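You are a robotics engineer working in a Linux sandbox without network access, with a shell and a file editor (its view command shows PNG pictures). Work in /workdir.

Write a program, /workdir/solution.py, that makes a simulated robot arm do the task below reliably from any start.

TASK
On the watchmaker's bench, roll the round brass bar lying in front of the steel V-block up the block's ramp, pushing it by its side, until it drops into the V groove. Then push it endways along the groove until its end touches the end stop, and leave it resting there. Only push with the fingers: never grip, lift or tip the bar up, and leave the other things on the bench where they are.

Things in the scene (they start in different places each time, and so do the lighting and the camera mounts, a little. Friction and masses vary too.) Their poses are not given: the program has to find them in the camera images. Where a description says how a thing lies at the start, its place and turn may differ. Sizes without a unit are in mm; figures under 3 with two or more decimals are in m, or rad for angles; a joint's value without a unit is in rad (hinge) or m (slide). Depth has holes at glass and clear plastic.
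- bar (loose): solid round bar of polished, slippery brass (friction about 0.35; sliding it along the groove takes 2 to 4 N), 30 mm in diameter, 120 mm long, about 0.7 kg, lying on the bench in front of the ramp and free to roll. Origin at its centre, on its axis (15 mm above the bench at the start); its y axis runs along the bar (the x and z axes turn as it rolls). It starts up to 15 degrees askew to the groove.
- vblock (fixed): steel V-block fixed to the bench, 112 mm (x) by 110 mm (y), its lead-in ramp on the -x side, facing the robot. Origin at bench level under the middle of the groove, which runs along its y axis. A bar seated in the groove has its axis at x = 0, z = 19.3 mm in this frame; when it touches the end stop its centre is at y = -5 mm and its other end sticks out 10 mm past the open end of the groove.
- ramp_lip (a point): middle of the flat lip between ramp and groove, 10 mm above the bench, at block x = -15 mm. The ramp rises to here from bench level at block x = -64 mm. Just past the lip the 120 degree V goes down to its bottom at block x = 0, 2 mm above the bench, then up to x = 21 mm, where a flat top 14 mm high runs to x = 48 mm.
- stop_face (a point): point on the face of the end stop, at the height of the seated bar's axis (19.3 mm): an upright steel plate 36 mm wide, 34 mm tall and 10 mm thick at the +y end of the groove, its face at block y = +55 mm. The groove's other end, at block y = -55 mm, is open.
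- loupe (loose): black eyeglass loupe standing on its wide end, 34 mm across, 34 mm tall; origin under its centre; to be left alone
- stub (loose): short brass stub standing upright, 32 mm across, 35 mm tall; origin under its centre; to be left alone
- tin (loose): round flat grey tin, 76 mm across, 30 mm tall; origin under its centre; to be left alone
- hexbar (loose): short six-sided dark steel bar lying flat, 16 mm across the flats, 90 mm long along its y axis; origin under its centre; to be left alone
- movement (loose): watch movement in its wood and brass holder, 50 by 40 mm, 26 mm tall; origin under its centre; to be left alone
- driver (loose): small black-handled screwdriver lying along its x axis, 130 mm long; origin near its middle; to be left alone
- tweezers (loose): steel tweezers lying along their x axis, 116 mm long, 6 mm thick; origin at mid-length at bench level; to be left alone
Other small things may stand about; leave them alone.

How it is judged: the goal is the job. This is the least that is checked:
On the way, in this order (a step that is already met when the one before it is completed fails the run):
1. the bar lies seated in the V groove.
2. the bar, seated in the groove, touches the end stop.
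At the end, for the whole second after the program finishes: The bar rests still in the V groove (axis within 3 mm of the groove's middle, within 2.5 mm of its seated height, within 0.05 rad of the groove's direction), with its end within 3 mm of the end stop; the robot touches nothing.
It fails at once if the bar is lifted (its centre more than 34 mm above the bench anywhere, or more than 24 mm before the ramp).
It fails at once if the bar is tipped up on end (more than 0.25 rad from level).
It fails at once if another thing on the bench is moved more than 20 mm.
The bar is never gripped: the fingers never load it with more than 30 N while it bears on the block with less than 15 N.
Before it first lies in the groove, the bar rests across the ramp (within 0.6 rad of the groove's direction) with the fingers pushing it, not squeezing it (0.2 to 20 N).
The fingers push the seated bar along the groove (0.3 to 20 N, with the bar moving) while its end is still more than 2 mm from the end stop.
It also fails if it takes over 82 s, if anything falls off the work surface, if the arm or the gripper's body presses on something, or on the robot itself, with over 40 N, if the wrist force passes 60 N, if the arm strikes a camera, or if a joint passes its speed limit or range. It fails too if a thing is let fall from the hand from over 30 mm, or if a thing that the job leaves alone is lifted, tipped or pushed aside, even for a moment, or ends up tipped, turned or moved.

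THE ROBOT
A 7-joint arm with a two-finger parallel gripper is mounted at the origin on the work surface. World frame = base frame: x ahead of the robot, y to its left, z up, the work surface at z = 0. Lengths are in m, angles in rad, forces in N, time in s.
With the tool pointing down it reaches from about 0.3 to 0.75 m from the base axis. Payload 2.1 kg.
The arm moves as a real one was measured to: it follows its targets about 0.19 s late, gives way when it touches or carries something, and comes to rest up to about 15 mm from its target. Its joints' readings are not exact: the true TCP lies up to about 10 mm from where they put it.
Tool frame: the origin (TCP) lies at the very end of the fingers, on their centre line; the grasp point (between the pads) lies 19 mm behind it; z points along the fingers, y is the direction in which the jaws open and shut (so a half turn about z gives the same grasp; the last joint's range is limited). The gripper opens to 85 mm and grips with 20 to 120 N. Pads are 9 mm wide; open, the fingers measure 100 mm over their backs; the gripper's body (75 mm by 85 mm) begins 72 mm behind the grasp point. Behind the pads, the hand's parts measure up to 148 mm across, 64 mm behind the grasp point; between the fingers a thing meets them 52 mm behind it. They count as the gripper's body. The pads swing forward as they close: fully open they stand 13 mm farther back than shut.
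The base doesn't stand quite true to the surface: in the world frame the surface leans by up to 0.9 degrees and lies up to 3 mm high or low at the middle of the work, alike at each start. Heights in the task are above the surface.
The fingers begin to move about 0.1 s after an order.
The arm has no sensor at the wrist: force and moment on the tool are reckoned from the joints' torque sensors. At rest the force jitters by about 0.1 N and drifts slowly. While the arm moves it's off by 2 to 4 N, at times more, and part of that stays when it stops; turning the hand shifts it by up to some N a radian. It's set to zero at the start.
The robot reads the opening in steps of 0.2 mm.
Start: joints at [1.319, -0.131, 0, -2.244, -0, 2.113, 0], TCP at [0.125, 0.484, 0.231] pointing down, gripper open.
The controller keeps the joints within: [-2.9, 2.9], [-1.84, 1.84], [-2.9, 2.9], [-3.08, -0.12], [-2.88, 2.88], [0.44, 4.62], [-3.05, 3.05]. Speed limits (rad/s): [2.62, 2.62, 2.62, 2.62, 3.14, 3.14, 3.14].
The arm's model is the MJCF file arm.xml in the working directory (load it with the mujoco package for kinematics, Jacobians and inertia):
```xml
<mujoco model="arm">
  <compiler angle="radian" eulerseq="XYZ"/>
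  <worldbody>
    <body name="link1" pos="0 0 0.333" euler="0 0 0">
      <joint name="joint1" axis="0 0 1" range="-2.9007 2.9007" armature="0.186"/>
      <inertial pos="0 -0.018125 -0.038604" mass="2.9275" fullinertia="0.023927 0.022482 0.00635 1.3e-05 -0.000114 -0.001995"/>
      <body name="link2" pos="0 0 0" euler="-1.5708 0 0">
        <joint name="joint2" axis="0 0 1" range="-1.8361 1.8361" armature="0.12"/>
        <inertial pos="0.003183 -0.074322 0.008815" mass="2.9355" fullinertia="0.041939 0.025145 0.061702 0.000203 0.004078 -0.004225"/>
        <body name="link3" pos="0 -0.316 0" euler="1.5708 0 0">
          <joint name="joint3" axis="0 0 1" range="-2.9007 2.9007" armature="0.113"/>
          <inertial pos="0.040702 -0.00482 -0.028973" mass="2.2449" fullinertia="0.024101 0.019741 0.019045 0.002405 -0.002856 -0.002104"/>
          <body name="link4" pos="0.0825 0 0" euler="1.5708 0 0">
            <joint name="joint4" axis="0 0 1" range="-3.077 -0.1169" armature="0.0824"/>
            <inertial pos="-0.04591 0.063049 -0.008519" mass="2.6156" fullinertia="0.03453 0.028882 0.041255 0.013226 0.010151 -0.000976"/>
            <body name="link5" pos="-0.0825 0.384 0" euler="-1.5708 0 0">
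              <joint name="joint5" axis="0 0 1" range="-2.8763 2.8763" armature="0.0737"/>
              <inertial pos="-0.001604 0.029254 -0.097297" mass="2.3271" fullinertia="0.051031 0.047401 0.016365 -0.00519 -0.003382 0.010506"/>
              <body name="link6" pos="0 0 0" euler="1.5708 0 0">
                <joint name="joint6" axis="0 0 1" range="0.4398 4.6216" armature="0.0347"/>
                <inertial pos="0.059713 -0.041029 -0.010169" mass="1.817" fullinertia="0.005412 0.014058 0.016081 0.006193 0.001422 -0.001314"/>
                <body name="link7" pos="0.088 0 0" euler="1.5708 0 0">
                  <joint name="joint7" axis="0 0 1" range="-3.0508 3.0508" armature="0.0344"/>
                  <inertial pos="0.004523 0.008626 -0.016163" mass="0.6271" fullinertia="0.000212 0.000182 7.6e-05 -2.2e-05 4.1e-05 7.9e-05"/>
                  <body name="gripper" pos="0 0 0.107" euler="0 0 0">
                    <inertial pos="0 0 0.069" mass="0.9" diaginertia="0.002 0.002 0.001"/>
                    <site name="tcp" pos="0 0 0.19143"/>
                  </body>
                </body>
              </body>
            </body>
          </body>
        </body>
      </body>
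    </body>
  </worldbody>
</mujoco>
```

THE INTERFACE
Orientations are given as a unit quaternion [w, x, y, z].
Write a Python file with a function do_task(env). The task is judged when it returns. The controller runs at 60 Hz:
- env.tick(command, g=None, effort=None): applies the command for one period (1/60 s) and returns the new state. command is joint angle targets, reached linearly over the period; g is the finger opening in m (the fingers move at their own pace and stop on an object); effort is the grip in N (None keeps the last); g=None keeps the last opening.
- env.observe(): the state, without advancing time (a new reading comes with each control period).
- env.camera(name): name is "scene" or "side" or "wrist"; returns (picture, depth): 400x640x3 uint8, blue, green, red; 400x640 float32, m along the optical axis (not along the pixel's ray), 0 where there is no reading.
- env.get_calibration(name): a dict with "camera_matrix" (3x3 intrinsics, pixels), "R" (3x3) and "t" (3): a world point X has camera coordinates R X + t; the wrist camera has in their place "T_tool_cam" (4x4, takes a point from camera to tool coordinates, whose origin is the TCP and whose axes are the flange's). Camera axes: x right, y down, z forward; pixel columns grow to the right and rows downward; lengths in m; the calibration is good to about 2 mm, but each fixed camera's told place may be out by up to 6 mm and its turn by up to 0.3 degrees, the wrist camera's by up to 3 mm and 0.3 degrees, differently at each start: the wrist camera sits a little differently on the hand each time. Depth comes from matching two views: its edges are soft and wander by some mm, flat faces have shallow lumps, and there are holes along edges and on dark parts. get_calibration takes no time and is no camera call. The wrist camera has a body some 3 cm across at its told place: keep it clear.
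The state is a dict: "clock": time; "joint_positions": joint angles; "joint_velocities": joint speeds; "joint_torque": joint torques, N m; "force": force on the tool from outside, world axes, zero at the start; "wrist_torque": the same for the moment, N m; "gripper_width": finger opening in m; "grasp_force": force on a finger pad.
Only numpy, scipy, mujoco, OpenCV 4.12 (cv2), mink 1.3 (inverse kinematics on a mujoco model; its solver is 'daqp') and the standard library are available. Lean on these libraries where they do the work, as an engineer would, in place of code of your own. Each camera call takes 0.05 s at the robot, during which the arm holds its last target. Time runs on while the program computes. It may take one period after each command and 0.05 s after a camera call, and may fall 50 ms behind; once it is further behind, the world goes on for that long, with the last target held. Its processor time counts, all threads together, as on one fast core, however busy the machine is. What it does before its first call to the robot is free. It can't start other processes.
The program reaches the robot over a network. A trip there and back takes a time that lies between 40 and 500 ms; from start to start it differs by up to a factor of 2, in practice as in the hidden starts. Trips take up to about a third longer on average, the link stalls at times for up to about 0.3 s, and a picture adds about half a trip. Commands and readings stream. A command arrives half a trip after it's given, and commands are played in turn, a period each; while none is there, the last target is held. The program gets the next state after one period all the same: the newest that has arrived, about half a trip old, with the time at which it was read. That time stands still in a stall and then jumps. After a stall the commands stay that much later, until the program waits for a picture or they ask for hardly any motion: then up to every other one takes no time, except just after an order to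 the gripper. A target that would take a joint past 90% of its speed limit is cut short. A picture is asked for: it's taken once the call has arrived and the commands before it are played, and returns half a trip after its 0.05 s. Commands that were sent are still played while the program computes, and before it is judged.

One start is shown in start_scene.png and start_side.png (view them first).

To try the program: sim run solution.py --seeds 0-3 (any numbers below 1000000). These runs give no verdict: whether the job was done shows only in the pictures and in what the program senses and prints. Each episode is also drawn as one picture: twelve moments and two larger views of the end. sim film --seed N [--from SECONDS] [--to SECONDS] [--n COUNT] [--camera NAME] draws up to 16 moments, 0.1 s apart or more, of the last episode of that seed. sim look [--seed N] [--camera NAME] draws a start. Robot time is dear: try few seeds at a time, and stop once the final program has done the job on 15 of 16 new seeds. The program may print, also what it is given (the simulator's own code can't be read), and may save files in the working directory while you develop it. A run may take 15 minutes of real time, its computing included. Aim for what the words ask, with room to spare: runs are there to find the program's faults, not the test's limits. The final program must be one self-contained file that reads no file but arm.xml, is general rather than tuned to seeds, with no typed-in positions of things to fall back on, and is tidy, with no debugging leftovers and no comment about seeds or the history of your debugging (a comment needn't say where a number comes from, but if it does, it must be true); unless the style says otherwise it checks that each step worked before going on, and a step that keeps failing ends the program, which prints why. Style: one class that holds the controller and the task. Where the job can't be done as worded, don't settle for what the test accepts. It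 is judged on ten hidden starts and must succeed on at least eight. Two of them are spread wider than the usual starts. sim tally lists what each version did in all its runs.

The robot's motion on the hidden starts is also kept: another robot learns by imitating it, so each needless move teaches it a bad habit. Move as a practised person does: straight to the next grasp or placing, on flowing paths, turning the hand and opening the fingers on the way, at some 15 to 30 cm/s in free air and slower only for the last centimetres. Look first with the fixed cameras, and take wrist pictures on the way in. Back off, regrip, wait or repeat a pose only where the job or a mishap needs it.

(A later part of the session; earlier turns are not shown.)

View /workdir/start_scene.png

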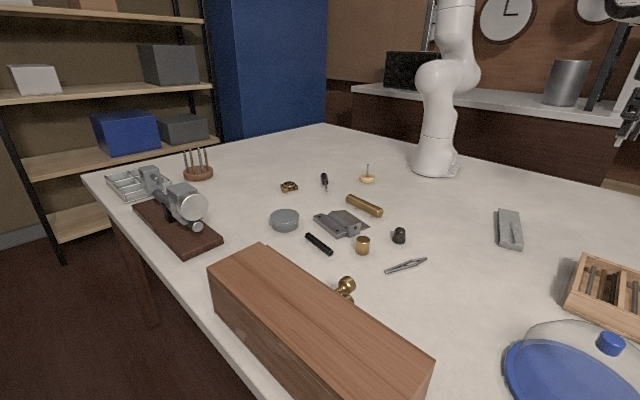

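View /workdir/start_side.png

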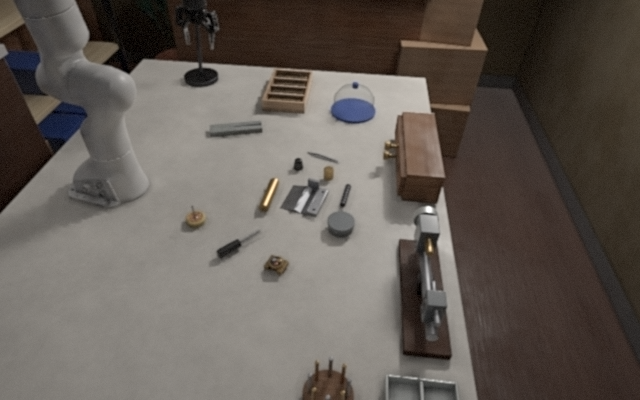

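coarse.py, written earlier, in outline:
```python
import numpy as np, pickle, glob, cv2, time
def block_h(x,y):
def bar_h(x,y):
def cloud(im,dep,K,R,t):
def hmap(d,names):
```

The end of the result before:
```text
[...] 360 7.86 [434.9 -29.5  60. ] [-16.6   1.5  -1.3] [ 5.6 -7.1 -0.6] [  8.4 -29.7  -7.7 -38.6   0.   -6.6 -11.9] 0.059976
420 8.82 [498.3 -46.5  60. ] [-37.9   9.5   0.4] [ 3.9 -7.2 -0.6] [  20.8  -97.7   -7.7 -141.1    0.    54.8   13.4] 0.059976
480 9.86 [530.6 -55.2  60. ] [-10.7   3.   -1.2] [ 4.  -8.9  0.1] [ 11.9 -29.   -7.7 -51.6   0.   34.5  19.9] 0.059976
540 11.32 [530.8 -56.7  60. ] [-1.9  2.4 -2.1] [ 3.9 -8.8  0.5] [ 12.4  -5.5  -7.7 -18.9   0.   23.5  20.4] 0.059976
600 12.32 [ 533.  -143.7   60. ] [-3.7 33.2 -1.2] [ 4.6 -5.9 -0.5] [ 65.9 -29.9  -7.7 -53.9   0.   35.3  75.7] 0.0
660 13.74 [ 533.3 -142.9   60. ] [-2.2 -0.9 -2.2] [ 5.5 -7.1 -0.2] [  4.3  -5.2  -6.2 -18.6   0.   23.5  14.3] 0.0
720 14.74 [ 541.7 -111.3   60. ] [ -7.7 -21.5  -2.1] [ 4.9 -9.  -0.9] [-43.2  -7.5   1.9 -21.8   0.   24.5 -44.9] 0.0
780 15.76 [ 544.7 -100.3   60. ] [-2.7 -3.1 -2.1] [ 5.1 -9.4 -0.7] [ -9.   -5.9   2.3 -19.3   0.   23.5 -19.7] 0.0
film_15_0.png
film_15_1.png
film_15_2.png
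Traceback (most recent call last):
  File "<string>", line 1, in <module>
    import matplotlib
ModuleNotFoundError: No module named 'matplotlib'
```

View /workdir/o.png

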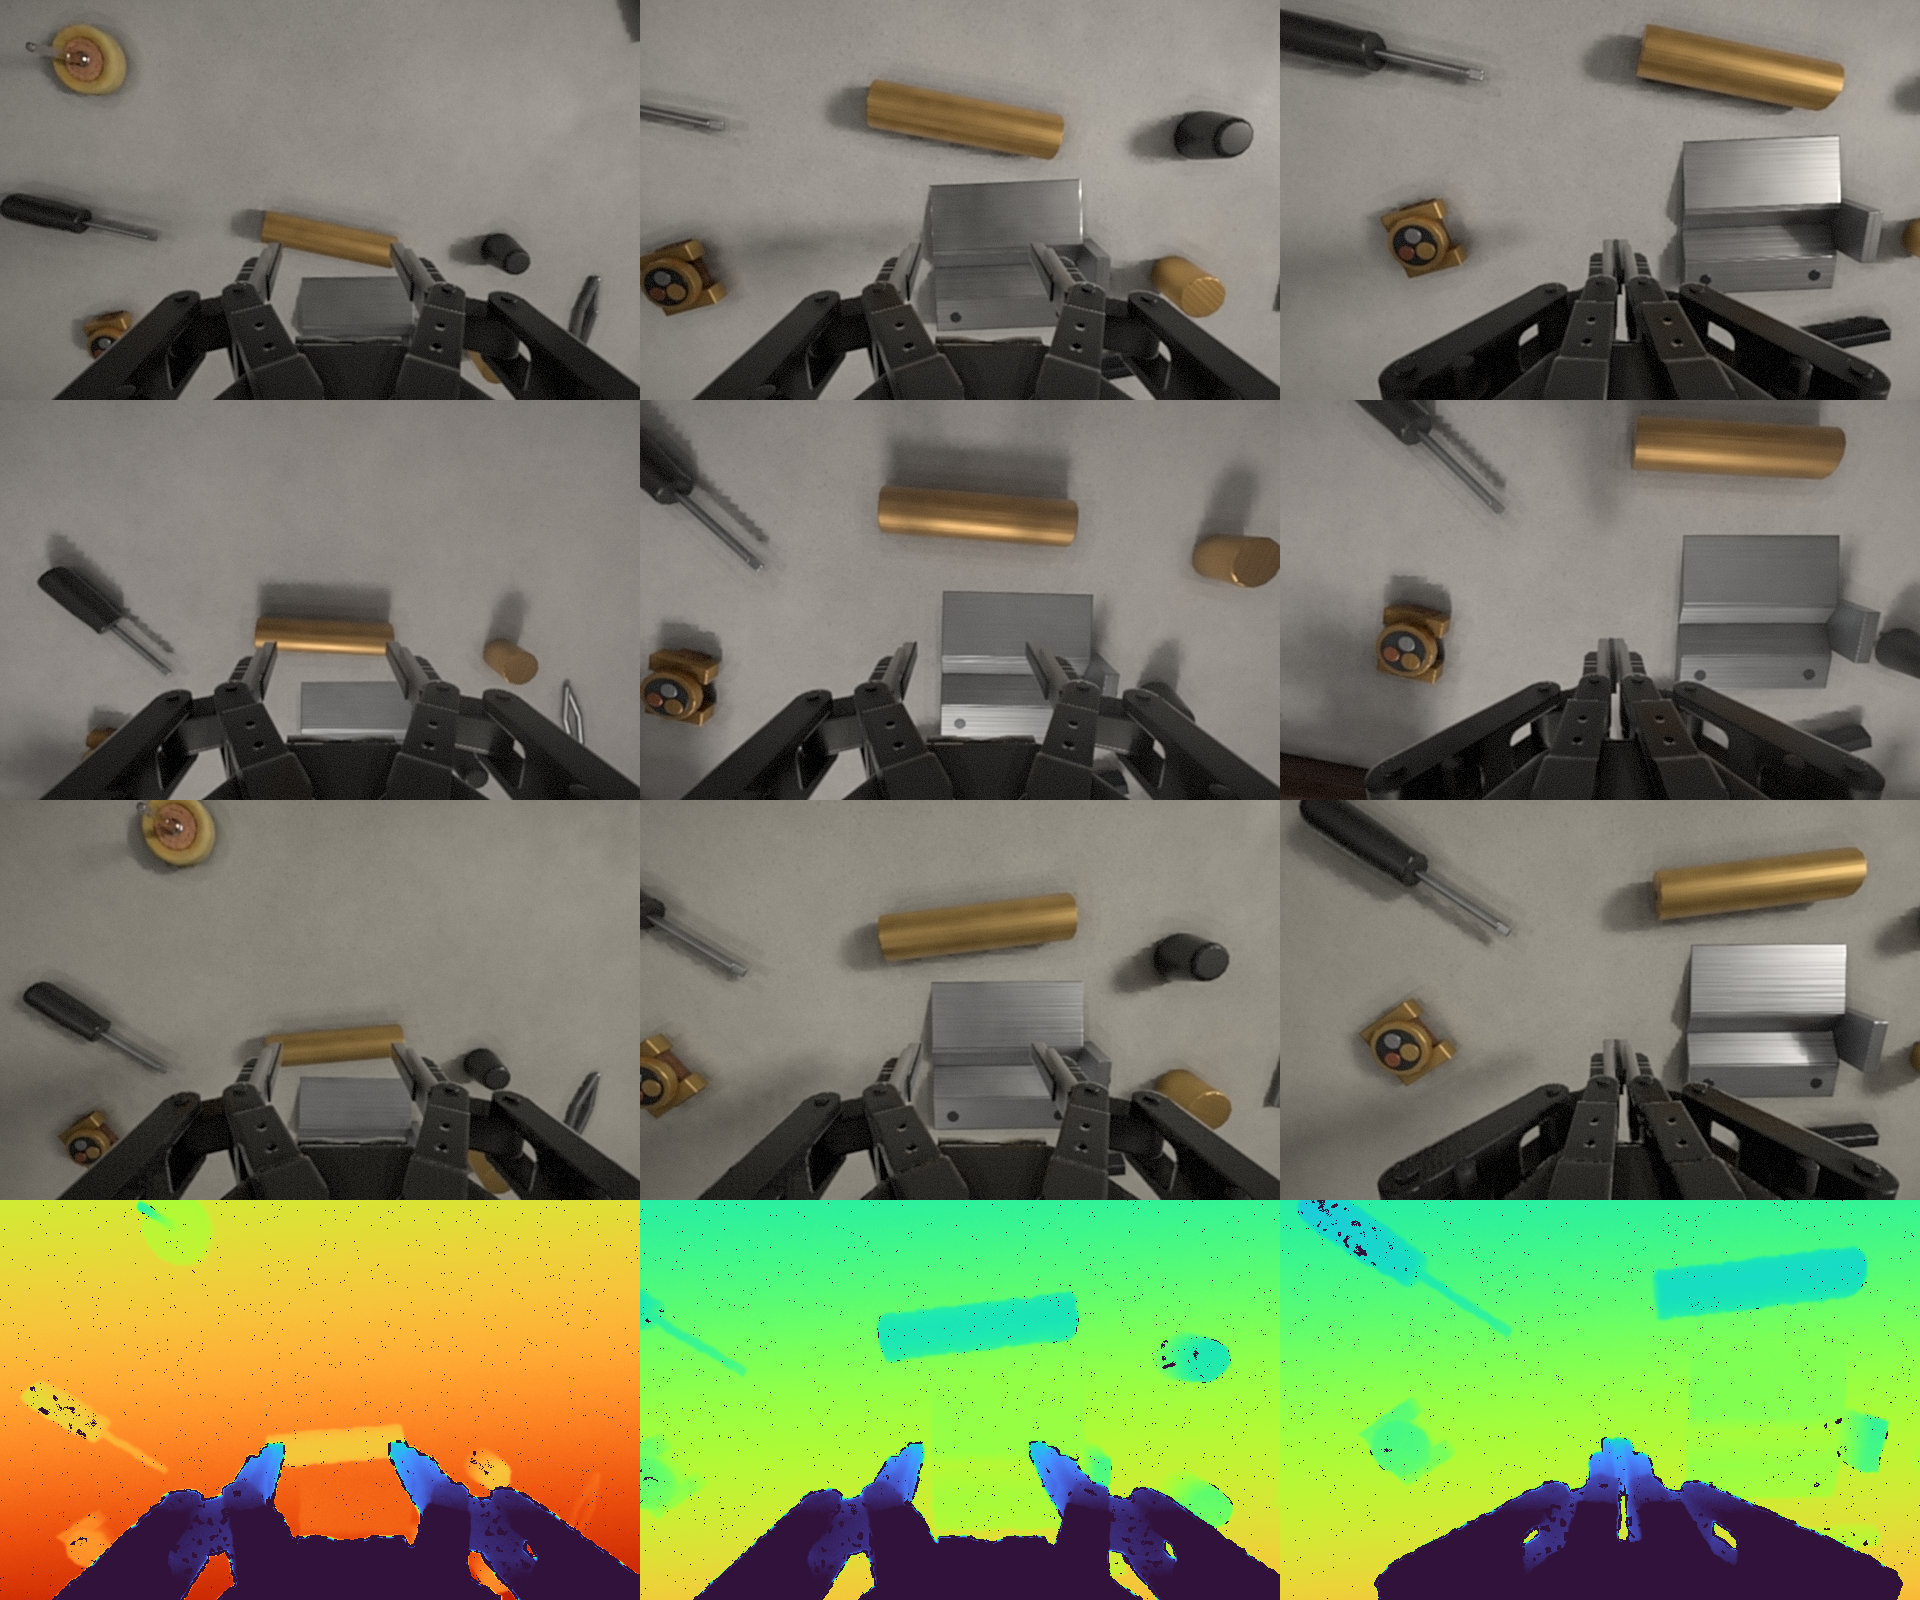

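```bash
cd /workdir; cat > fg.py <<'E'
import pickle,glob,numpy as np,cv2
from coarse import *
np.set_printoptions(precision=1,suppress=True,linewidth=200)
rows=[];crops=[];hs=[]
for f in sorted(glob.glob('data/p_*')):
    d=pickle.load(open(f,'rb')); c=d['wrist_cal']; Tc=c['T_tool_cam']; row=[]
    for i in (0,3):
        (im,dep),l=d['shots'][i]
        X,col=cloud(im,dep,c['camera_matrix'],Tc[:3,:3].T,-Tc[:3,:3].T@Tc[:3,3]); X=X[(X[:,2]<.01)&(X[:,2]>-.06)]*1e3
        for a in (0,1):
            o=np.full((300,450,3),255,'u1')
            for g in range(-60,61,10): o[:,np.clip(225+g*4,0,449)]=200 if g else 100; o[np.clip(250+g*4,0,299)]=200 if g else 100
            o[np.clip((250+X[:,2]*4).astype(int),0,299),np.clip((225+X[:,a]*4).astype(int),0,449)]=(0,0,200); row.append(o)
    rows.append(np.hstack(row))
    crops.append(np.hstack([cv2.resize(d['shots'][i][0][0][220:310,u:u+150],None,fx=4,fy=4,interpolation=2) for i,u in((0,180),(0,350),(3,260))]))
    h=[]
    for (im,dep),l in d['shots']:
        T=l['T']@Tc
        X,col=cloud(im,dep,c['camera_matrix'],T[:3,:3].T,-T[:3,:3].T@T[:3,3]); X=X[X[:,2]<.045]
        A=np.c_[X[:,:2]-d['k'][1:3],np.ones(len(X))]; p=np.array([0,0,np.median(X[:,2])])
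        for tol in (.01,.004,.002): k=abs(X[:,2]-A@p)<tol; p=np.linalg.lstsq(A[k],X[k,2],rcond=None)[0]
        z=X[:,2]-A@p; print(p*1e3,z[k].std()*1e3)
        o=np.zeros((360,360),'u1'); ij=((X[:,:2]-d['k'][1:3]+[.2,.18])*1e3).astype(int); k=(ij>=0).all(1)&(ij<360).all(1)
        o[359-ij[k,1],ij[k,0]]=np.clip((z[k]+.005)/.04*255,1,255); h.append(cv2.applyColorMap(o,cv2.COLORMAP_TURBO))
    hs.append(np.hstack(h))
cv2.imwrite('o.png',np.vstack(rows+crops));cv2.imwrite('w.png',np.vstack(hs))
E
python fg.py
```

View /workdir/o.png

View /workdir/w.png

```text
[13.6 -8.4  4.9] 0.7160206299254752
[13.5 -6.8  4.7] 0.6753247821422911
[13.9 -8.5  3.4] 0.689907261615289
[ 12.8 -11.4   2.7] 0.6903245689241431
[ 13.2 -10.3   2.9] 0.6864065013446966
[ 13.7 -14.3   4.2] 0.713054659389869
[ 13.7 -13.1   4.3] 0.6709797057281169
[ 14.5 -12.8   3.3] 0.6864330891404821
[ 13.8 -15.2   1.9] 0.6963360477943284
[ 14.2 -14.2   2.3] 0.6864167491325397
[ 11.9 -18.5   7.2] 0.7108814181047352
[ 12.  -17.    6.8] 0.6750120646455585
[ 12.2 -18.1   5.4] 0.687902713862576
[ 10.7 -20.9   4.1] 0.6921010913132183
[ 11.5 -19.8   4.6] 0.687961852610068
```

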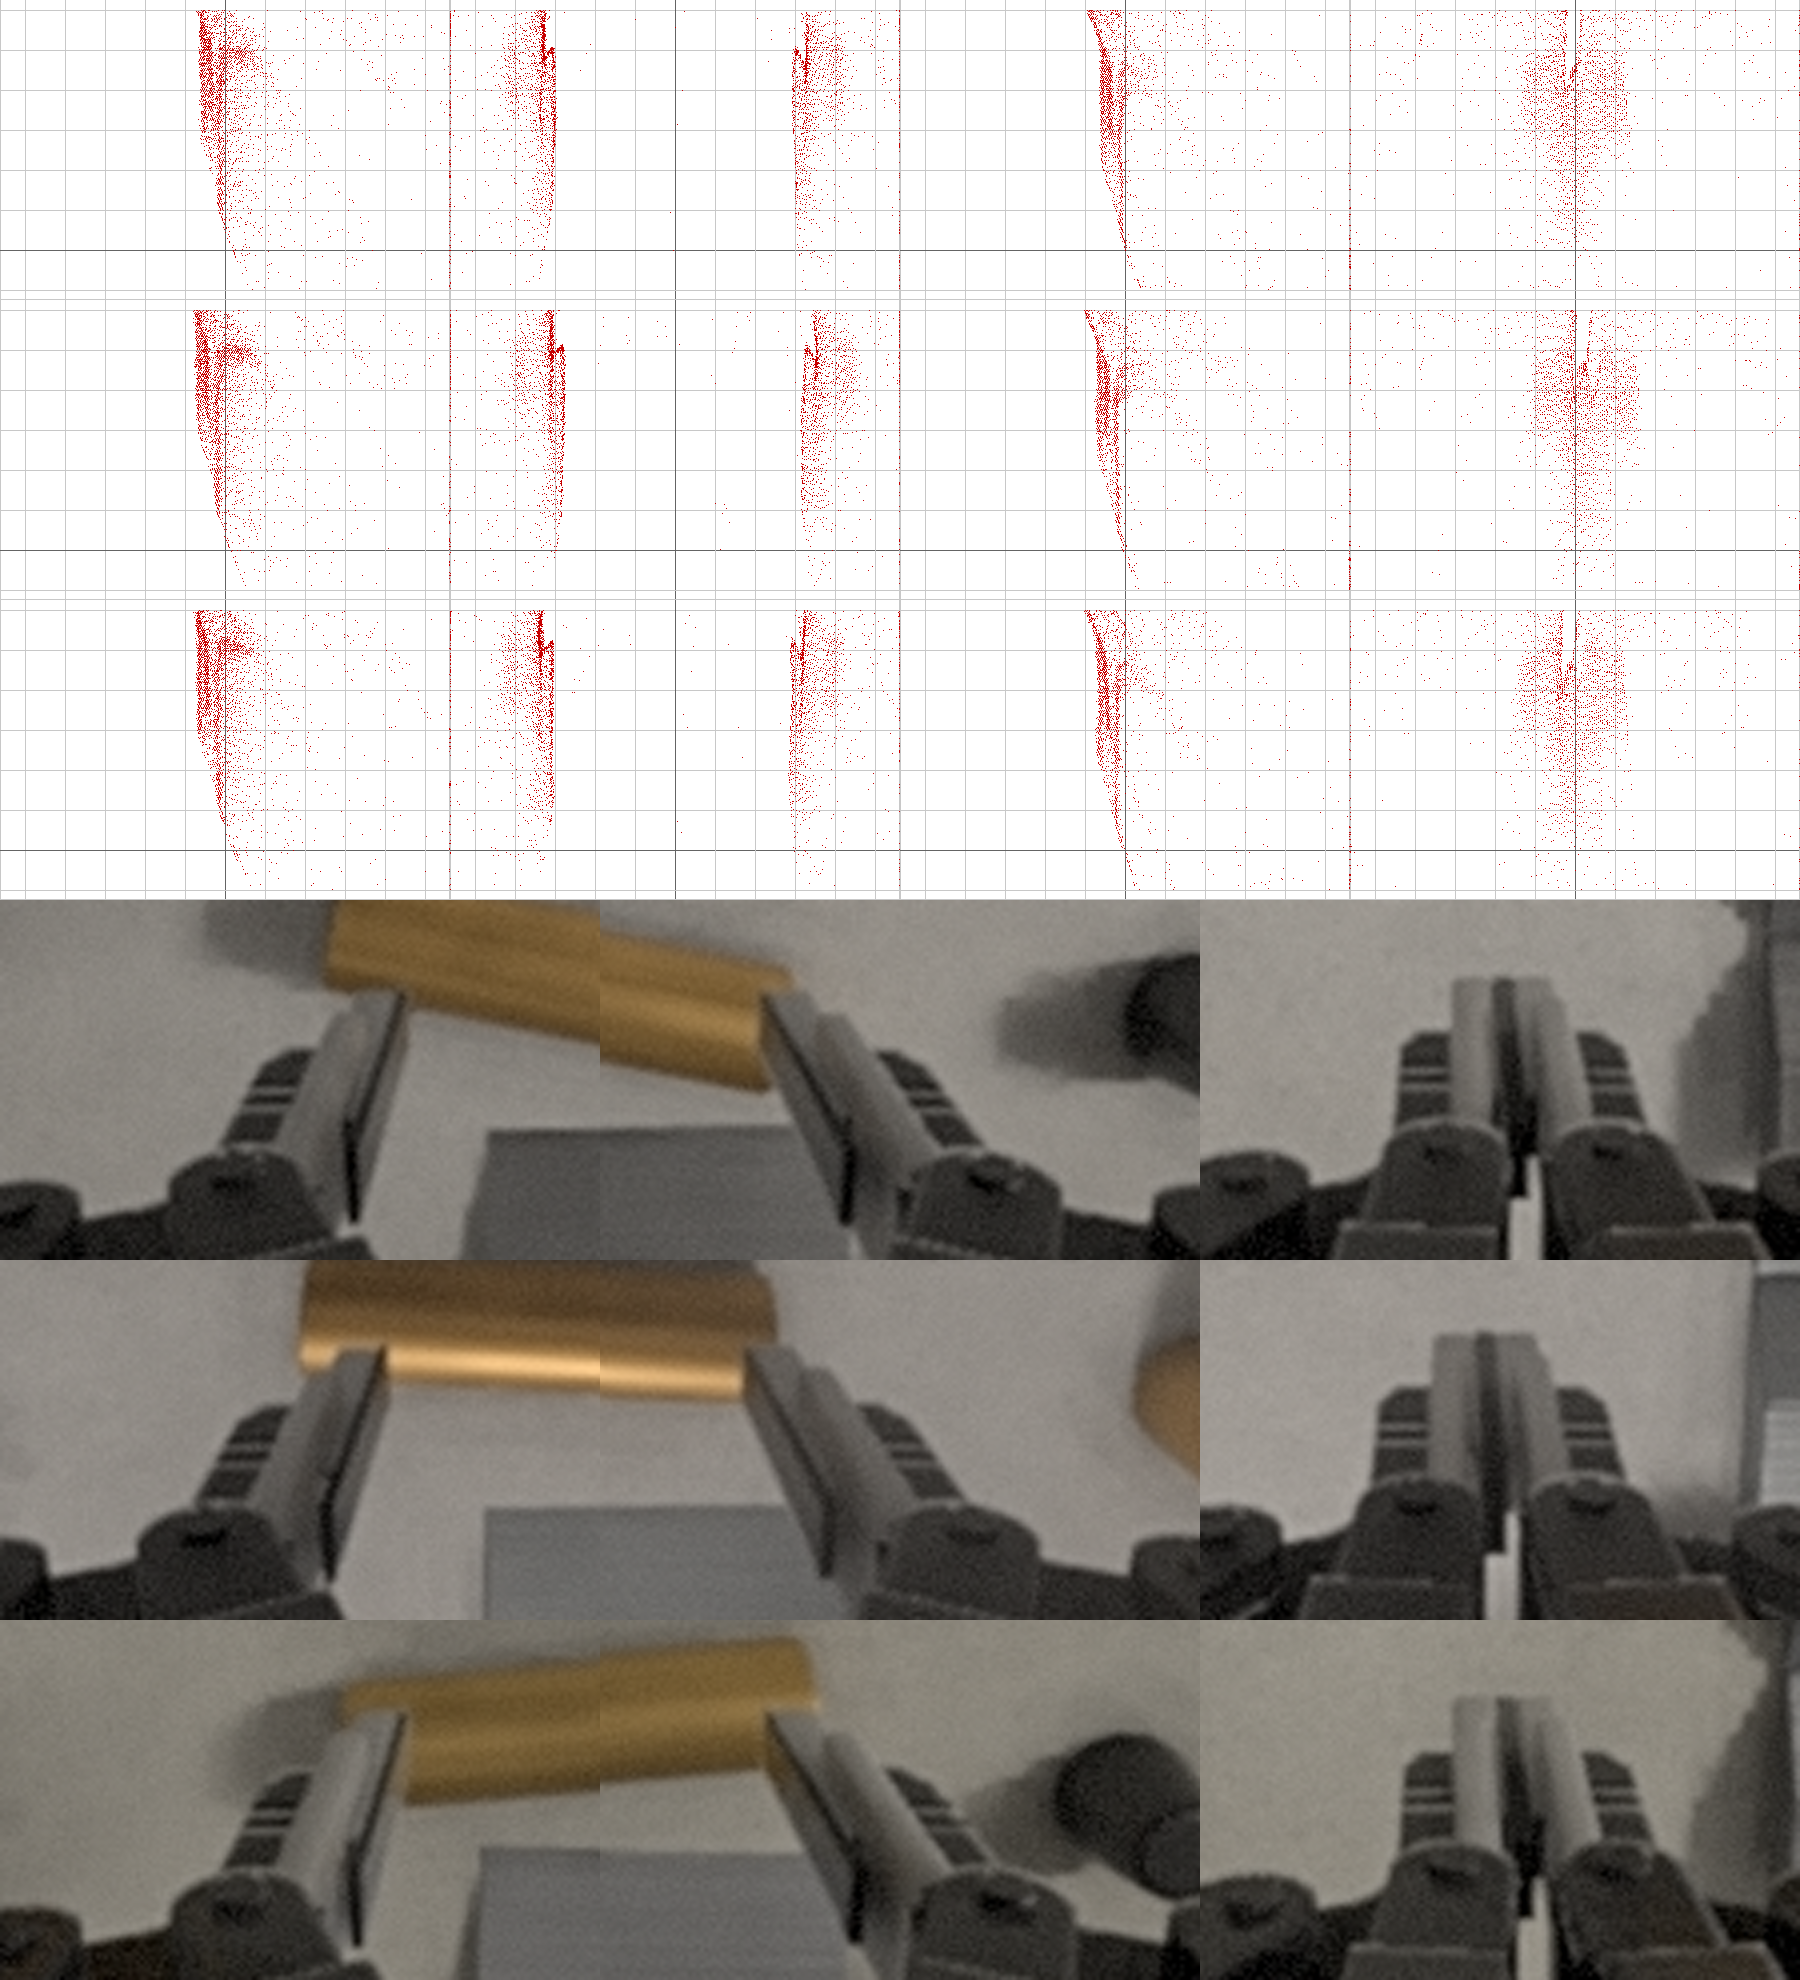

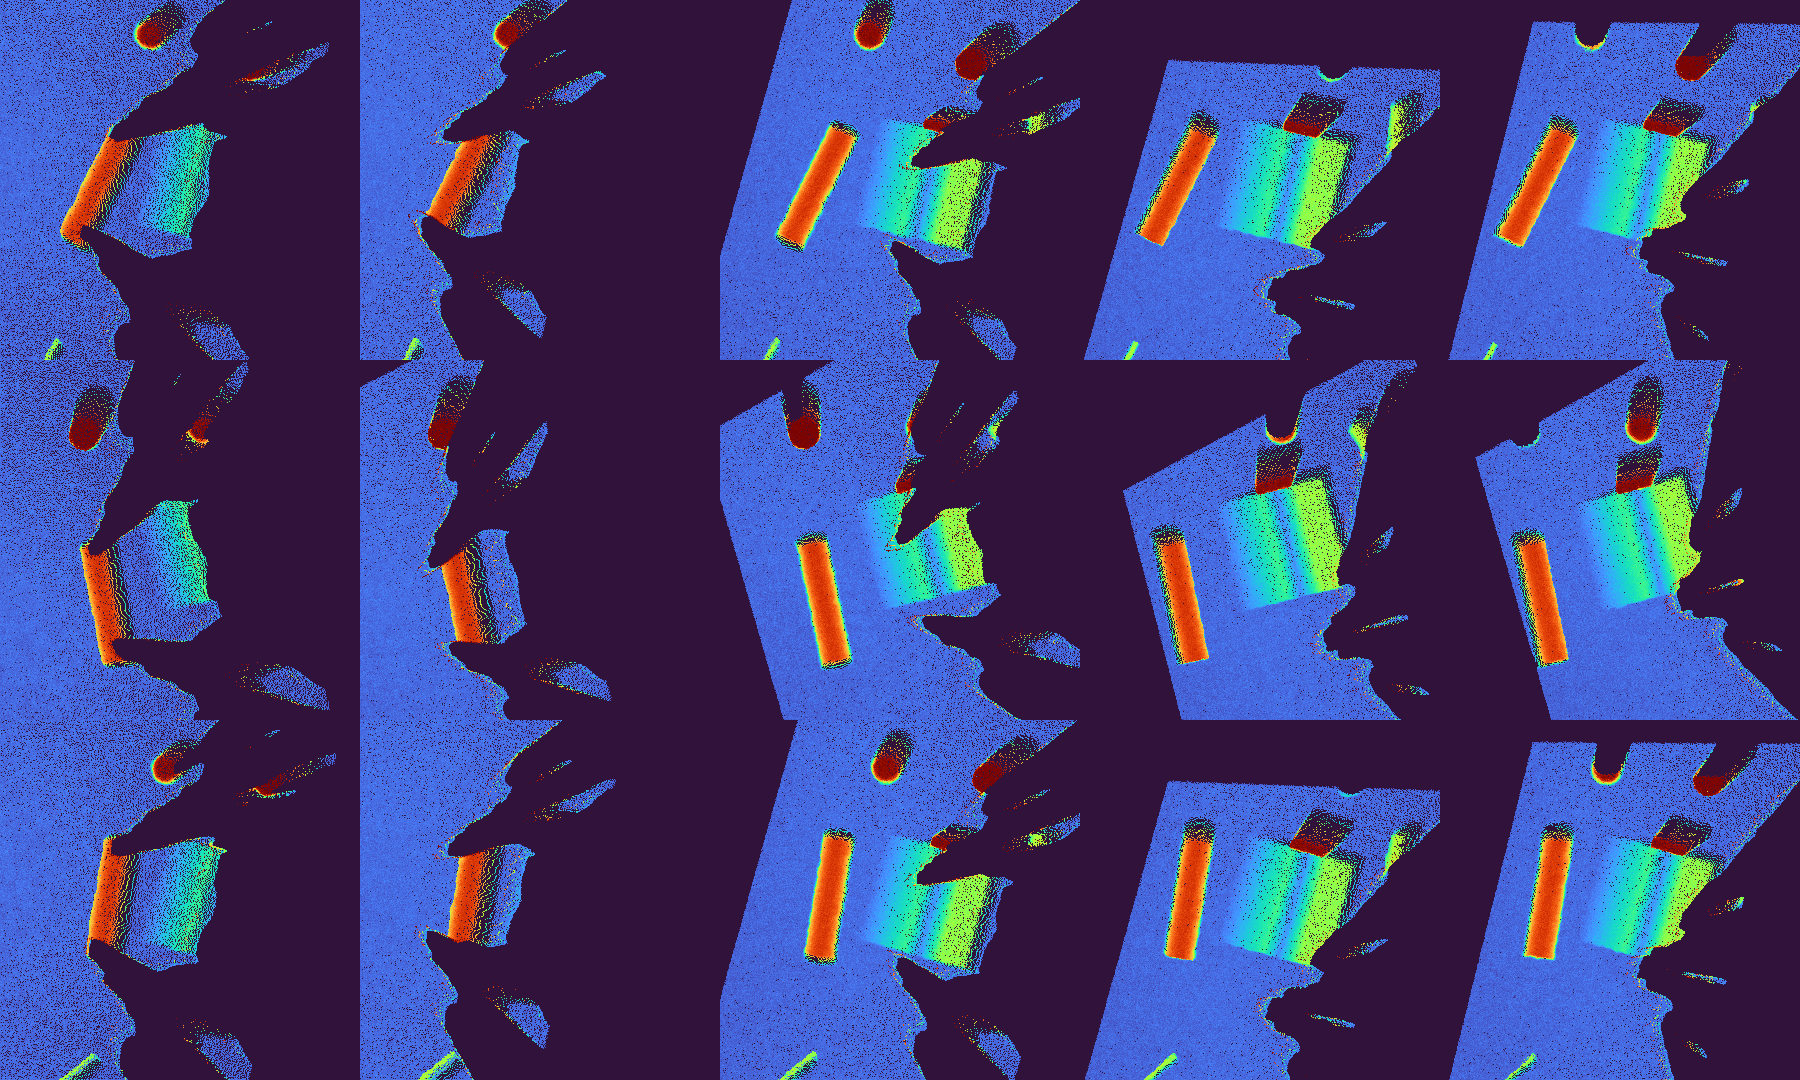

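```bash
cd /workdir; cat > solution.py <<'E'
"""Roll a brass bar up a V-block's ramp into the groove, then slide it to the end stop.

The fixed cameras find bar and block roughly; the wrist camera then measures both relative to
the hand. The open fingers roll the bar, their wide stance squaring it on the ramp, and the
back of the shut fingers slides it. Lengths are in m. Positions are in the block's frame
(x up the ramp, y along the groove, z above the bench) unless they are said to be in the world.
"""
from collections import deque

import cv2
import mink
import mujoco
import numpy as np
from scipy.ndimage import convolve1d
from scipy.optimize import least_squares
from scipy.spatial.transform import Rotation
from scipy.special import expit

DT = 1 / 60

# Bar and block
RADIUS, HALF_BAR, SEATED_Z = 0.015, 0.060, 0.0193
PROFILE_X = (-0.064, -0.016, -0.014, 0.0, 0.021, 0.048)
PROFILE_Z = (0.0, 0.010, 0.010, 0.002, 0.014, 0.014)
RAMP_FOOT, HALF_BLOCK = PROFILE_X[0], 0.055
STOP_HALF_WIDTH, STOP_THICKNESS, STOP_HEIGHT = 0.018, 0.010, 0.034

# Hand
OPEN = 0.085
OPEN_SETBACK = 0.013     # the open fingertips stand this far behind the TCP
FINGER_SIDE = 0.0045     # from the centre line to the side of a finger
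FINGER_BACK = 0.0075     # from a pad's face to the back of its finger
TOOL_DOWN = Rotation.from_euler("x", np.pi)

# Motion
FAST, NEAR, ROLL, SLIDE, CREEP = 0.28, 0.16, 0.05, 0.04, 0.015   # m/s
TURN_RATE = 1.0          # rad/s
LOOK_FROM = (-0.110, -0.010, 0.140)   # bar and block both show between the open fingers
TIP_CLEARANCE = 0.009    # fingertips above bench and ramp while rolling
STANDOFF = 0.012         # gap to the bar where the fingers come down
CHECK_AT = -0.040        # bar's place on the ramp where the roll is checked
RELEASE_AT = -0.008      # bar's place past the lip, from where it rolls in by itself
STOP_FORCE = 8.0         # N, well above the force that slides the bar
JAM_FORCE = 18.0         # N
TRIES = 3

# Height map of the arm's reach, in the world
CELL, MAP_CORNER, MAP_SHAPE = 0.003, np.array([0.2, -0.45]), (220, 300)


class TaskFailed(Exception):
    """A step could not be done."""


class BarRoller:
    """The arm's controller and the task."""

    def __init__(self, env):
        self.env = env
        model = mujoco.MjModel.from_xml_path("arm.xml")
        self.commanded = mink.Configuration(model)
        self.measured = mink.Configuration(model)
        self.tcp_task = mink.FrameTask("tcp", "site", position_cost=1.0, orientation_cost=1.0)
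        self.elbow_task = mink.PostureTask(model, cost=[0, 0, 0.02, 0, 0, 0, 0])
        self.elbow_task.set_target(np.zeros(model.nq))
        self.limits = [mink.ConfigurationLimit(model, min_distance_from_limits=0.05)]

        self.read(env.observe())
        self.commanded.update(self.state["joint_positions"])
        turn = Rotation.from_matrix(self.tool[:3, :3]) * TOOL_DOWN.inv()
        self.target = np.r_[self.tool[:3, 3], turn.as_rotvec()]   # world position, turn from down
        self.trail = deque([self.target[:3]], maxlen=45)           # targets the arm may still trail
        self.trim = np.zeros(3)                                    # offsets the joints' friction
        self.opening = OPEN
        self.block = np.eye(4)                                     # block frame to world

    # ------------------------------------------------------------------ control

    def read(self, state):
        self.state = state
        self.measured.update(state["joint_positions"])
        self.tool = self.measured.get_transform_frame_to_world("tcp", "site").as_matrix()

    def tcp(self):
        return self.to_frame(self.block, self.tool[:3, 3])

    def tcp_speed(self):
        jacobian = self.measured.get_frame_jacobian("tcp", "site")
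        return np.linalg.norm(jacobian[:3] @ self.state["joint_velocities"])

    def force(self):
        return self.state["force"] @ self.block[:3, :3]

    def tick(self, target):
        """Command one period. On slow moves, trim away the TCP's distance from its path."""
        self.target = target
        self.trail.append(target[:3])
        if np.linalg.norm(self.trail[-1] - self.trail[0]) < 0.05:
            errors = np.array(self.trail) - self.tool[:3, 3]
            error = errors[np.linalg.norm(errors, axis=1).argmin()]
            self.trim = np.clip(self.trim + 1.5 * DT * error, -0.010, 0.010)
        turn = (Rotation.from_rotvec(target[3:]) * TOOL_DOWN).as_matrix()
        self.tcp_task.set_target(mink.SE3.from_rotation_and_translation(
            mink.SO3.from_matrix(turn), target[:3] + self.trim))
        velocity = mink.solve_ik(self.commanded, [self.tcp_task, self.elbow_task], DT, "daqp",
                                 damping=1e-6, limits=self.limits)
        self.commanded.integrate_inplace(velocity, DT)
        self.read(self.env.tick(self.commanded.q.copy(), self.opening, 20.0))

    def move(self, *legs, blend=0.35, until=None):
        """Flow through legs of (TCP position, speed), the hand square to the block.

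        Corners and changes of speed are blended over `blend` seconds. Returns True if `until`
        ended the move early.
        """
        turn = Rotation.from_matrix(self.block[:3, :3]).as_rotvec()
        path = [self.target]
        for position, speed in legs:
            goal = np.r_[self.block[:3, :3] @ position + self.block[:3, 3], turn]
            step = goal - path[-1]
            duration = max(np.linalg.norm(step[:3]) / speed, np.linalg.norm(step[3:]) / TURN_RATE)
            path.extend(np.linspace(path[-1], goal, int(duration / DT) + 2)[1:])
        half = int(blend / DT / 2)
        window = np.hanning(2 * half + 3)[1:-1]
        padded = np.pad(path, ((half, half), (0, 0)), mode="edge")
        for target in convolve1d(padded, window / window.sum(), axis=0, mode="nearest"):
            self.tick(target)
            if until and until():
                return True
        return False

    def settle(self, speed=0.012, until=None):
        """Hold the target until the lagging arm has all but stopped."""
        for count in range(90):
            self.tick(self.target)
            if until and until():
                return True
            if count >= 8 and self.tcp_speed() < speed:
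                break
        return False

    # ------------------------------------------------------------------ perception

    @staticmethod
    def to_frame(frame, points):
        return (points - frame[:3, 3]) @ frame[:3, :3]

    @staticmethod
    def planar(x, y, yaw):
        frame = np.eye(4)
        frame[:3, :3] = Rotation.from_euler("z", yaw).as_matrix()
        frame[:2, 3] = x, y
        return frame

    @staticmethod
    def block_height(x, y, edge=0.001):
        """Height of the block's top, its steps softened as the depth camera's are."""
        def inside(value, low, high):
            return expit((value - low) / edge) * expit((high - value) / edge)

        body = np.interp(x, PROFILE_X, PROFILE_Z) * inside(x, -1.0, PROFILE_X[-1])
        stop = STOP_HEIGHT * inside(x, -STOP_HALF_WIDTH, STOP_HALF_WIDTH)
        return (body * inside(y, -HALF_BLOCK, HALF_BLOCK)
                + stop * inside(y, HALF_BLOCK, HALF_BLOCK + STOP_THICKNESS))

    @staticmethod
    def bar_height(x, y):
        top = RADIUS + np.sqrt(np.maximum(RADIUS ** 2 - x ** 2, 0))
        return top * (abs(x) < RADIUS) * (abs(y) < HALF_BAR)

    def picture(self, camera):
        """Take a picture; returns its world points and which of them are brass-coloured."""
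        image, depth = self.env.camera(camera)
        self.read(self.env.observe())
        calibration = self.env.get_calibration(camera)
        if camera == "wrist":
            extrinsic = np.linalg.inv(self.tool @ calibration["T_tool_cam"])
        else:
            extrinsic = np.c_[calibration["R"], calibration["t"]]
        rows, columns = np.nonzero(depth > 0)
        rays = np.c_[columns, rows, np.ones(len(rows))] @ np.linalg.inv(calibration["camera_matrix"]).T
        brass = cv2.inRange(cv2.cvtColor(image, cv2.COLOR_BGR2HSV), (9, 70, 25), (35, 255, 255))
        return self.to_frame(extrinsic, rays * depth[rows, columns, None]), brass[rows, columns] > 0

    @staticmethod
    def fit_bench(points, tolerances):
        """The bench's frame, close to the frame that the points are given in."""
        points = points[abs(points[:, 2]) < 0.05][::7]
        if len(points) < 300:
            raise TaskFailed("the bench is not in view")
        design = np.c_[points[:, :2], np.ones(len(points))]
        plane = np.array([0, 0, np.median(points[:, 2])])
        for tolerance in tolerances:
            flat = abs(points[:, 2] - design @ plane) < tolerance
            plane = np.linalg.lstsq(design[flat], points[flat, 2], rcond=None)[0]
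        frame = np.eye(4)
        frame[:3, :3] = Rotation.from_rotvec([plane[1], -plane[0], 0]).as_matrix()
        frame[2, 3] = plane[2]
        return frame

    @staticmethod
    def match(heights, shape, window):
        """Best (misfit, x, y, yaw) of a shape in the height map; bare bench has misfit 1."""
        gx, gy = np.mgrid[-33:34, -33:34] * CELL
        matches = []
        for yaw in np.radians(np.arange(-60, 61, 5)):
            x, y = gx * np.cos(yaw) + gy * np.sin(yaw), gy * np.cos(yaw) - gx * np.sin(yaw)
            template = cv2.GaussianBlur(shape(x, y).astype(np.float32), (0, 0), 1.0)
            mask = ((x > window[0]) & (x < window[1]) & (abs(y) < window[2])).astype(np.float32)
            misfit = 1 + (cv2.filter2D(heights ** 2, -1, mask)
                          - 2 * cv2.filter2D(heights, -1, mask * template)) / (mask * template ** 2).sum()
            cell = np.unravel_index(misfit.argmin(), misfit.shape)
            matches.append((misfit[cell], *(MAP_CORNER + (np.array(cell) + 0.5) * CELL), yaw))
        return min(matches)

    def survey(self):
        """Place the block roughly with the fixed cameras; returns the bar's rough (x, y, yaw)."""
        sums = np.zeros((3, *MAP_SHAPE), np.float32)
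        for camera in ("scene", "side"):
            points, brass = self.picture(camera)
            cells = np.floor((points[:, :2] - MAP_CORNER) / CELL).astype(int)
            keep = (cells >= 0).all(1) & (cells < MAP_SHAPE).all(1) & (abs(points[:, 2]) < 0.07)
            bench = self.fit_bench(points[keep], (0.012, 0.006, 0.004))
            height = self.to_frame(bench, points[keep])[:, 2]
            index = np.ravel_multi_index(cells[keep].T, MAP_SHAPE)
            for total, weights in zip(sums, (None, height, brass[keep])):
                total += np.bincount(index, weights, total.size).reshape(MAP_SHAPE)
        count, height, brass = (cv2.GaussianBlur(total, (0, 0), 0.8) for total in sums)
        height, brass = height / (count + 1e-3), brass / (count + 1e-3)
        block_misfit, *block = self.match(height, self.block_height, (-0.070, 0.058, 0.069))
        bar_misfit, *bar = self.match(height * brass, self.bar_height, (-0.030, 0.030, 0.080))
        if max(block_misfit, bar_misfit) > 0.8:
            raise TaskFailed("the fixed cameras do not show the block and the bar")
        self.block = self.planar(*block)
        return np.r_[self.to_frame(self.block, np.r_[bar[:2], 0])[:2], bar[2] - block[2]]

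    def fit_block(self, points, brass):
        """Refine the block's frame on the points of a wrist picture."""
        points = points[~brass]
        points = points[np.linalg.norm(self.to_frame(self.block, points), axis=1) < 0.2]
        bench = self.block @ self.fit_bench(self.to_frame(self.block, points), (0.008, 0.003, 0.0015))
        local = self.to_frame(bench, points)
        local = local[(abs(local[:, 0] + 0.01) < 0.07) & (abs(local[:, 1]) < 0.08) & (local[:, 2] < 0.04)]
        local = local[::len(local) // 6000 + 1]
        if len(local) < 1000:
            raise TaskFailed("the block is not in the wrist camera's view")

        def misfit(pose, edge):
            x, y, z = self.to_frame(self.planar(*pose), local).T
            return z - self.block_height(x, y, edge)

        pose = np.zeros(3)
        for edge in (0.003, 0.001):
            fit = least_squares(misfit, pose, args=(edge,), loss="cauchy", f_scale=1.5 * edge,
                                x_scale=(0.01, 0.01, 0.1), ftol=1e-4, max_nfev=25)
            pose = fit.x
        if np.mean(abs(fit.fun) < 0.002) < 0.6:
            raise TaskFailed("what the wrist camera sees does not fit the block")
        self.block = bench @ self.planar(*pose)

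    def fit_bar(self, points, brass, guess):
        """The bar's (x, y, yaw) near a guess, or None. If an end is hidden, y stays near the guess."""
        points = self.to_frame(self.block, points[brass])
        points = points[(points[:, 2] > 0.012) & (points[:, 2] < 0.048)]
        start = self.planar(*guess)
        local = self.to_frame(start, points)
        local = local[(abs(local[:, 0]) < 0.04) & (abs(local[:, 1]) < HALF_BAR + 0.025)]
        if len(local) < 300:
            return None

        def misfit(axis):
            x, _, z = self.to_frame(self.planar(axis[0], 0, axis[1]), local).T
            return np.hypot(x, z - axis[2]) - RADIUS

        first = np.median(local[:, 0]), 0, np.percentile(local[:, 2], 90) - RADIUS
        fit = least_squares(misfit, first, loss="soft_l1", f_scale=0.001, x_scale=(0.01, 0.1, 0.01))
        shift = self.planar(fit.x[0], 0, fit.x[1])
        along = self.to_frame(shift, local[(abs(fit.fun) < 0.002) & (local[:, 2] > fit.x[2])])[:, 1]
        if len(along) < 200:
            return None
        low, high = np.percentile(along, (0.3, 99.7))
        if high - low > 2 * HALF_BAR - 0.008:
            middle = (low + high) / 2
        else:
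            middle = np.clip(0, high - HALF_BAR, low + HALF_BAR)
        self.dbg = fit.x[2], low, high, len(along)
        return np.r_[(start @ shift @ (0, middle, 0, 1))[:2], guess[2] + fit.x[1]]

    def look(self, guess, with_block=False):
        """Measure the bar, and the block if asked, with the wrist camera."""
        self.settle()
        points, brass = self.picture("wrist")
        if with_block:
            self.fit_block(points, brass)
        return self.fit_bar(points, brass, guess)

    # ------------------------------------------------------------------ task

    @staticmethod
    def seated(bar):
        return abs(bar[0]) < 0.004 and abs(bar[2]) < 0.05

    @staticmethod
    def rolling_pose(x, y):
        """TCP position with the open fingertips at x, clear of the bench and the ramp."""
        ground = np.interp(x + FINGER_SIDE, PROFILE_X[:2], PROFILE_Z[:2])
        return np.array([x, y, ground + TIP_CLEARANCE - OPEN_SETBACK])

    def roll(self, bar):
        x, y, yaw = bar
        reach = RADIUS + FINGER_SIDE
        touch = x - reach - (OPEN / 2 + FINGER_BACK) * abs(np.tan(yaw))
        drift = np.tan(yaw) * max(RAMP_FOOT - x, 0)
        start = self.rolling_pose(touch - STANDOFF, y)
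        self.move((start + (-0.003, 0, 0.035), NEAR), (start, 0.08),
                  (self.rolling_pose(RAMP_FOOT - reach, y + drift), ROLL),
                  (self.rolling_pose(RAMP_FOOT - FINGER_SIDE, y + drift), ROLL),
                  (self.rolling_pose(CHECK_AT - reach, y + drift), ROLL))
        bar = self.look((CHECK_AT, y + drift, 0))
        self.move((self.rolling_pose(RELEASE_AT - reach, y + drift), ROLL))
        return self.look((0, bar[1], 0))

    def slide(self, bar):
        end = bar[1] - HALF_BAR - FINGER_BACK
        home = HALF_BLOCK - 2 * HALF_BAR - FINGER_BACK
        here = self.tcp()
        self.move((here + (-0.006, -0.005, 0.025), NEAR), blend=0.2)
        self.opening = 0.0
        self.move(((-0.015, end, 0.055), NEAR), ((0, end - STANDOFF, 0.04), NEAR),
                  ((0, end - STANDOFF, 0.014), 0.08), ((0, home - 0.006, 0.014), SLIDE),
                  ((0, home + 0.005, 0.014), CREEP))
        self.settle(0.003)
        self.move(((0, home - 0.012, 0.016), 0.08), ((0, home - 0.02, 0.07), NEAR))
        return self.look((0, -0.005, 0), True)

    def run(self):
        bar = self.survey()
        self.move((LOOK_FROM, FAST), blend=0.7)
        bar = self.look(bar, True)
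        bar = self.roll(bar)
        if not self.seated(bar):
            raise TaskFailed("not seated")
        self.slide(bar)


def do_task(env):
    try:
        BarRoller(env).run()
    except TaskFailed as failure:
        print("Giving up:", failure)
E
cat > dev.py <<'E'
import numpy as np, pickle, time
exec(open('solution.py').read())
np.set_printoptions(precision=1,suppress=True,linewidth=200)
class Dev(BarRoller):
    log=None
    def tick(s,t):
        super().tick(t); s.log.append(dict(t=s.state['clock'],tgt=s.to_frame(s.block,t[:3]),tcp=s.tcp(),f=s.force(),trim=s.trim@s.block[:3,:3],w=s.state['gripper_width'],v=s.tcp_speed()))
    def picture(s,c):
        cam=s.env.camera; 
        r=super().picture(c); s.shots.append((c,r[0].astype('f4'),r[1],s.tool.copy(),s.block.copy(),s.env.last,len(s.log))); return r
    def fit_block(s,*a):
        b=s.block.copy(); super().fit_block(*a); d=np.linalg.inv(b)@s.block
        print('  block',s.block[:3,3]*1e3,'yaw %.1f'%np.degrees(np.arctan2(s.block[1,0],s.block[0,0])),'moved',d[:3,3]*1e3,'%.1f'%np.degrees(d[1,0]))
    def fit_bar(s,*a):
        b=super().fit_bar(*a)
        print('t=%.1f'%s.state['clock'],'bar',None if b is None else b*[1e3,1e3,57.3],'tcp',s.tcp()*1e3,np.array(getattr(s,'dbg',[0,0,0,0]))*[1e3,1e3,1e3,1]); return b
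class Env:
    def __init__(s,e): s.e=e; s.tick=e.tick; s.observe=e.observe; s.get_calibration=e.get_calibration
    def camera(s,n): s.last=s.e.camera(n); return s.last
def do_task(env):
    r=Dev(Env(env)); r.log=[]; r.shots=[]
    try: r.run()
    except TaskFailed as f: print('Giving up:',f)
    finally: pickle.dump((r.log,r.shots),open('data/d_%d_%d.pkl'%(r.block[0,3]*1e3,r.block[1,3]*1e3),'wb'))
E
sim run dev.py --seeds 0-2; ls data
```

```text
seed 0: ran (18.32 s, 0.19 s of it while the program computed)
  peaks (forces smoothed over 0.04 s; joint_speed as a share of its limit): {'wrist_N': 13.61, 'joint_speed': 0.28}
  printed:
      block [577.9 -41.1   8.7] yaw -16.0 moved [16.3  2.2  8.7] -5.9
    t=4.8 bar [-102.   -25.2    6.9] tcp [-125.1  -29.4  132. ] [  14.3  -70.9   46.  3757. ]
    t=8.8 bar [-50.2 -20.6  -0.4] tcp [-72.4 -20.8   0.3] [  15.7  -46.5   54.3 9858. ]
    t=10.9 bar [ -3.2 -20.6   0.2] tcp [-26.7 -26.2  -3.5] [   15.3   -50.7    47.6 10134. ]
      block [575.5 -43.8   5.5] yaw -16.1 moved [-1.7 -3.1 -3.1] -0.1
    t=16.9 bar [-0.1 -5.5  0.3] tcp [ -4.  -85.7  58.2] [  18.7  -61.6   60.5 7659. ]
seed 1: ran (18.69 s, 0.23 s of it while the program computed)
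  peaks (forces smoothed over 0.04 s; joint_speed as a share of its limit): {'wrist_N': 8.03, 'joint_speed': 0.26}
  printed:
      block [628.   46.7   5.9] yaw 13.8 moved [11.4 -5.9  5.9] -1.2
    t=4.7 bar [-116.6  -33.6   -1.9] tcp [-122.6   -8.7  134.5] [  14.5  -58.4   58.8 3834. ]
    t=8.9 bar [-44.6 -35.3   0.7] tcp [-68.4 -35.5  -3.2] [   17.2   -48.7    48.4 10257. ]
    t=10.7 bar [ -3.  -35.3   0.7] tcp [-25.6 -33.3   0.9] [  16.5  -47.9   52.8 9755. ]
      block [625.4  45.1   2.4] yaw 14.3 moved [-2.9 -0.9 -3.5] 0.5
    t=17.2 bar [-0.1 -4.3  0. ] tcp [  0.5 -84.7  75.4] [  19.   -58.7   60.2 6561. ]
seed 2: ran (17.12 s, 0.23 s of it while the program computed)
  peaks (forces smoothed over 0.04 s; joint_speed as a share of its limit): {'wrist_N': 10.68, 'joint_speed': 0.26}
  printed:
      block [575.3  44.4   6.1] yaw -13.9 moved [11.8 -2.1  6.1] 1.1
    t=4.2 bar [-107.8  -27.8  -12.3] tcp [-123.1   -9.6  134.5] [  14.5  -56.3   60.5 3780. ]
    t=8.4 bar [-48.6 -37.4  -0.3] tcp [-72.5 -37.4  -1.3] [  15.5  -45.7   53.8 9927. ]
    t=10.2 bar [ -2.5 -37.4   0. ] tcp [-26.5 -39.7  -1.4] [   16.2   -47.7    51.1 10045. ]
      block [572.1  42.8   1.6] yaw -13.7 moved [-2.8 -2.3 -4.5] 0.2
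    t=15.6 bar [-0.3 -4.6  0.3] tcp [  9.9 -84.1  73.5] [  18.9  -59.5   60.2 6854. ]
seed 0 drawn, picture: /workdir/pics/film_18_0.png
seed 1 drawn, picture: /workdir/pics/film_18_1.png
seed 2 drawn, picture: /workdir/pics/film_18_2.png
3 run
d_572_42.pkl
d_575_-43.pkl
d_625_45.pkl
g_1799215103440.pkl
g_1799215103698.pkl
g_1799215103760.pkl
g_1799215103883.pkl
g_1799215130950.pkl
g_1799215131875.pkl
g_1799215132681.pkl
g_1799215134280.pkl
g_1799215145825.pkl
g_1799215146711.pkl
g_1799215148112.pkl
g_1799215149789.pkl
p_1799215325263.pkl
p_1799215328248.pkl
p_1799215328401.pkl
```

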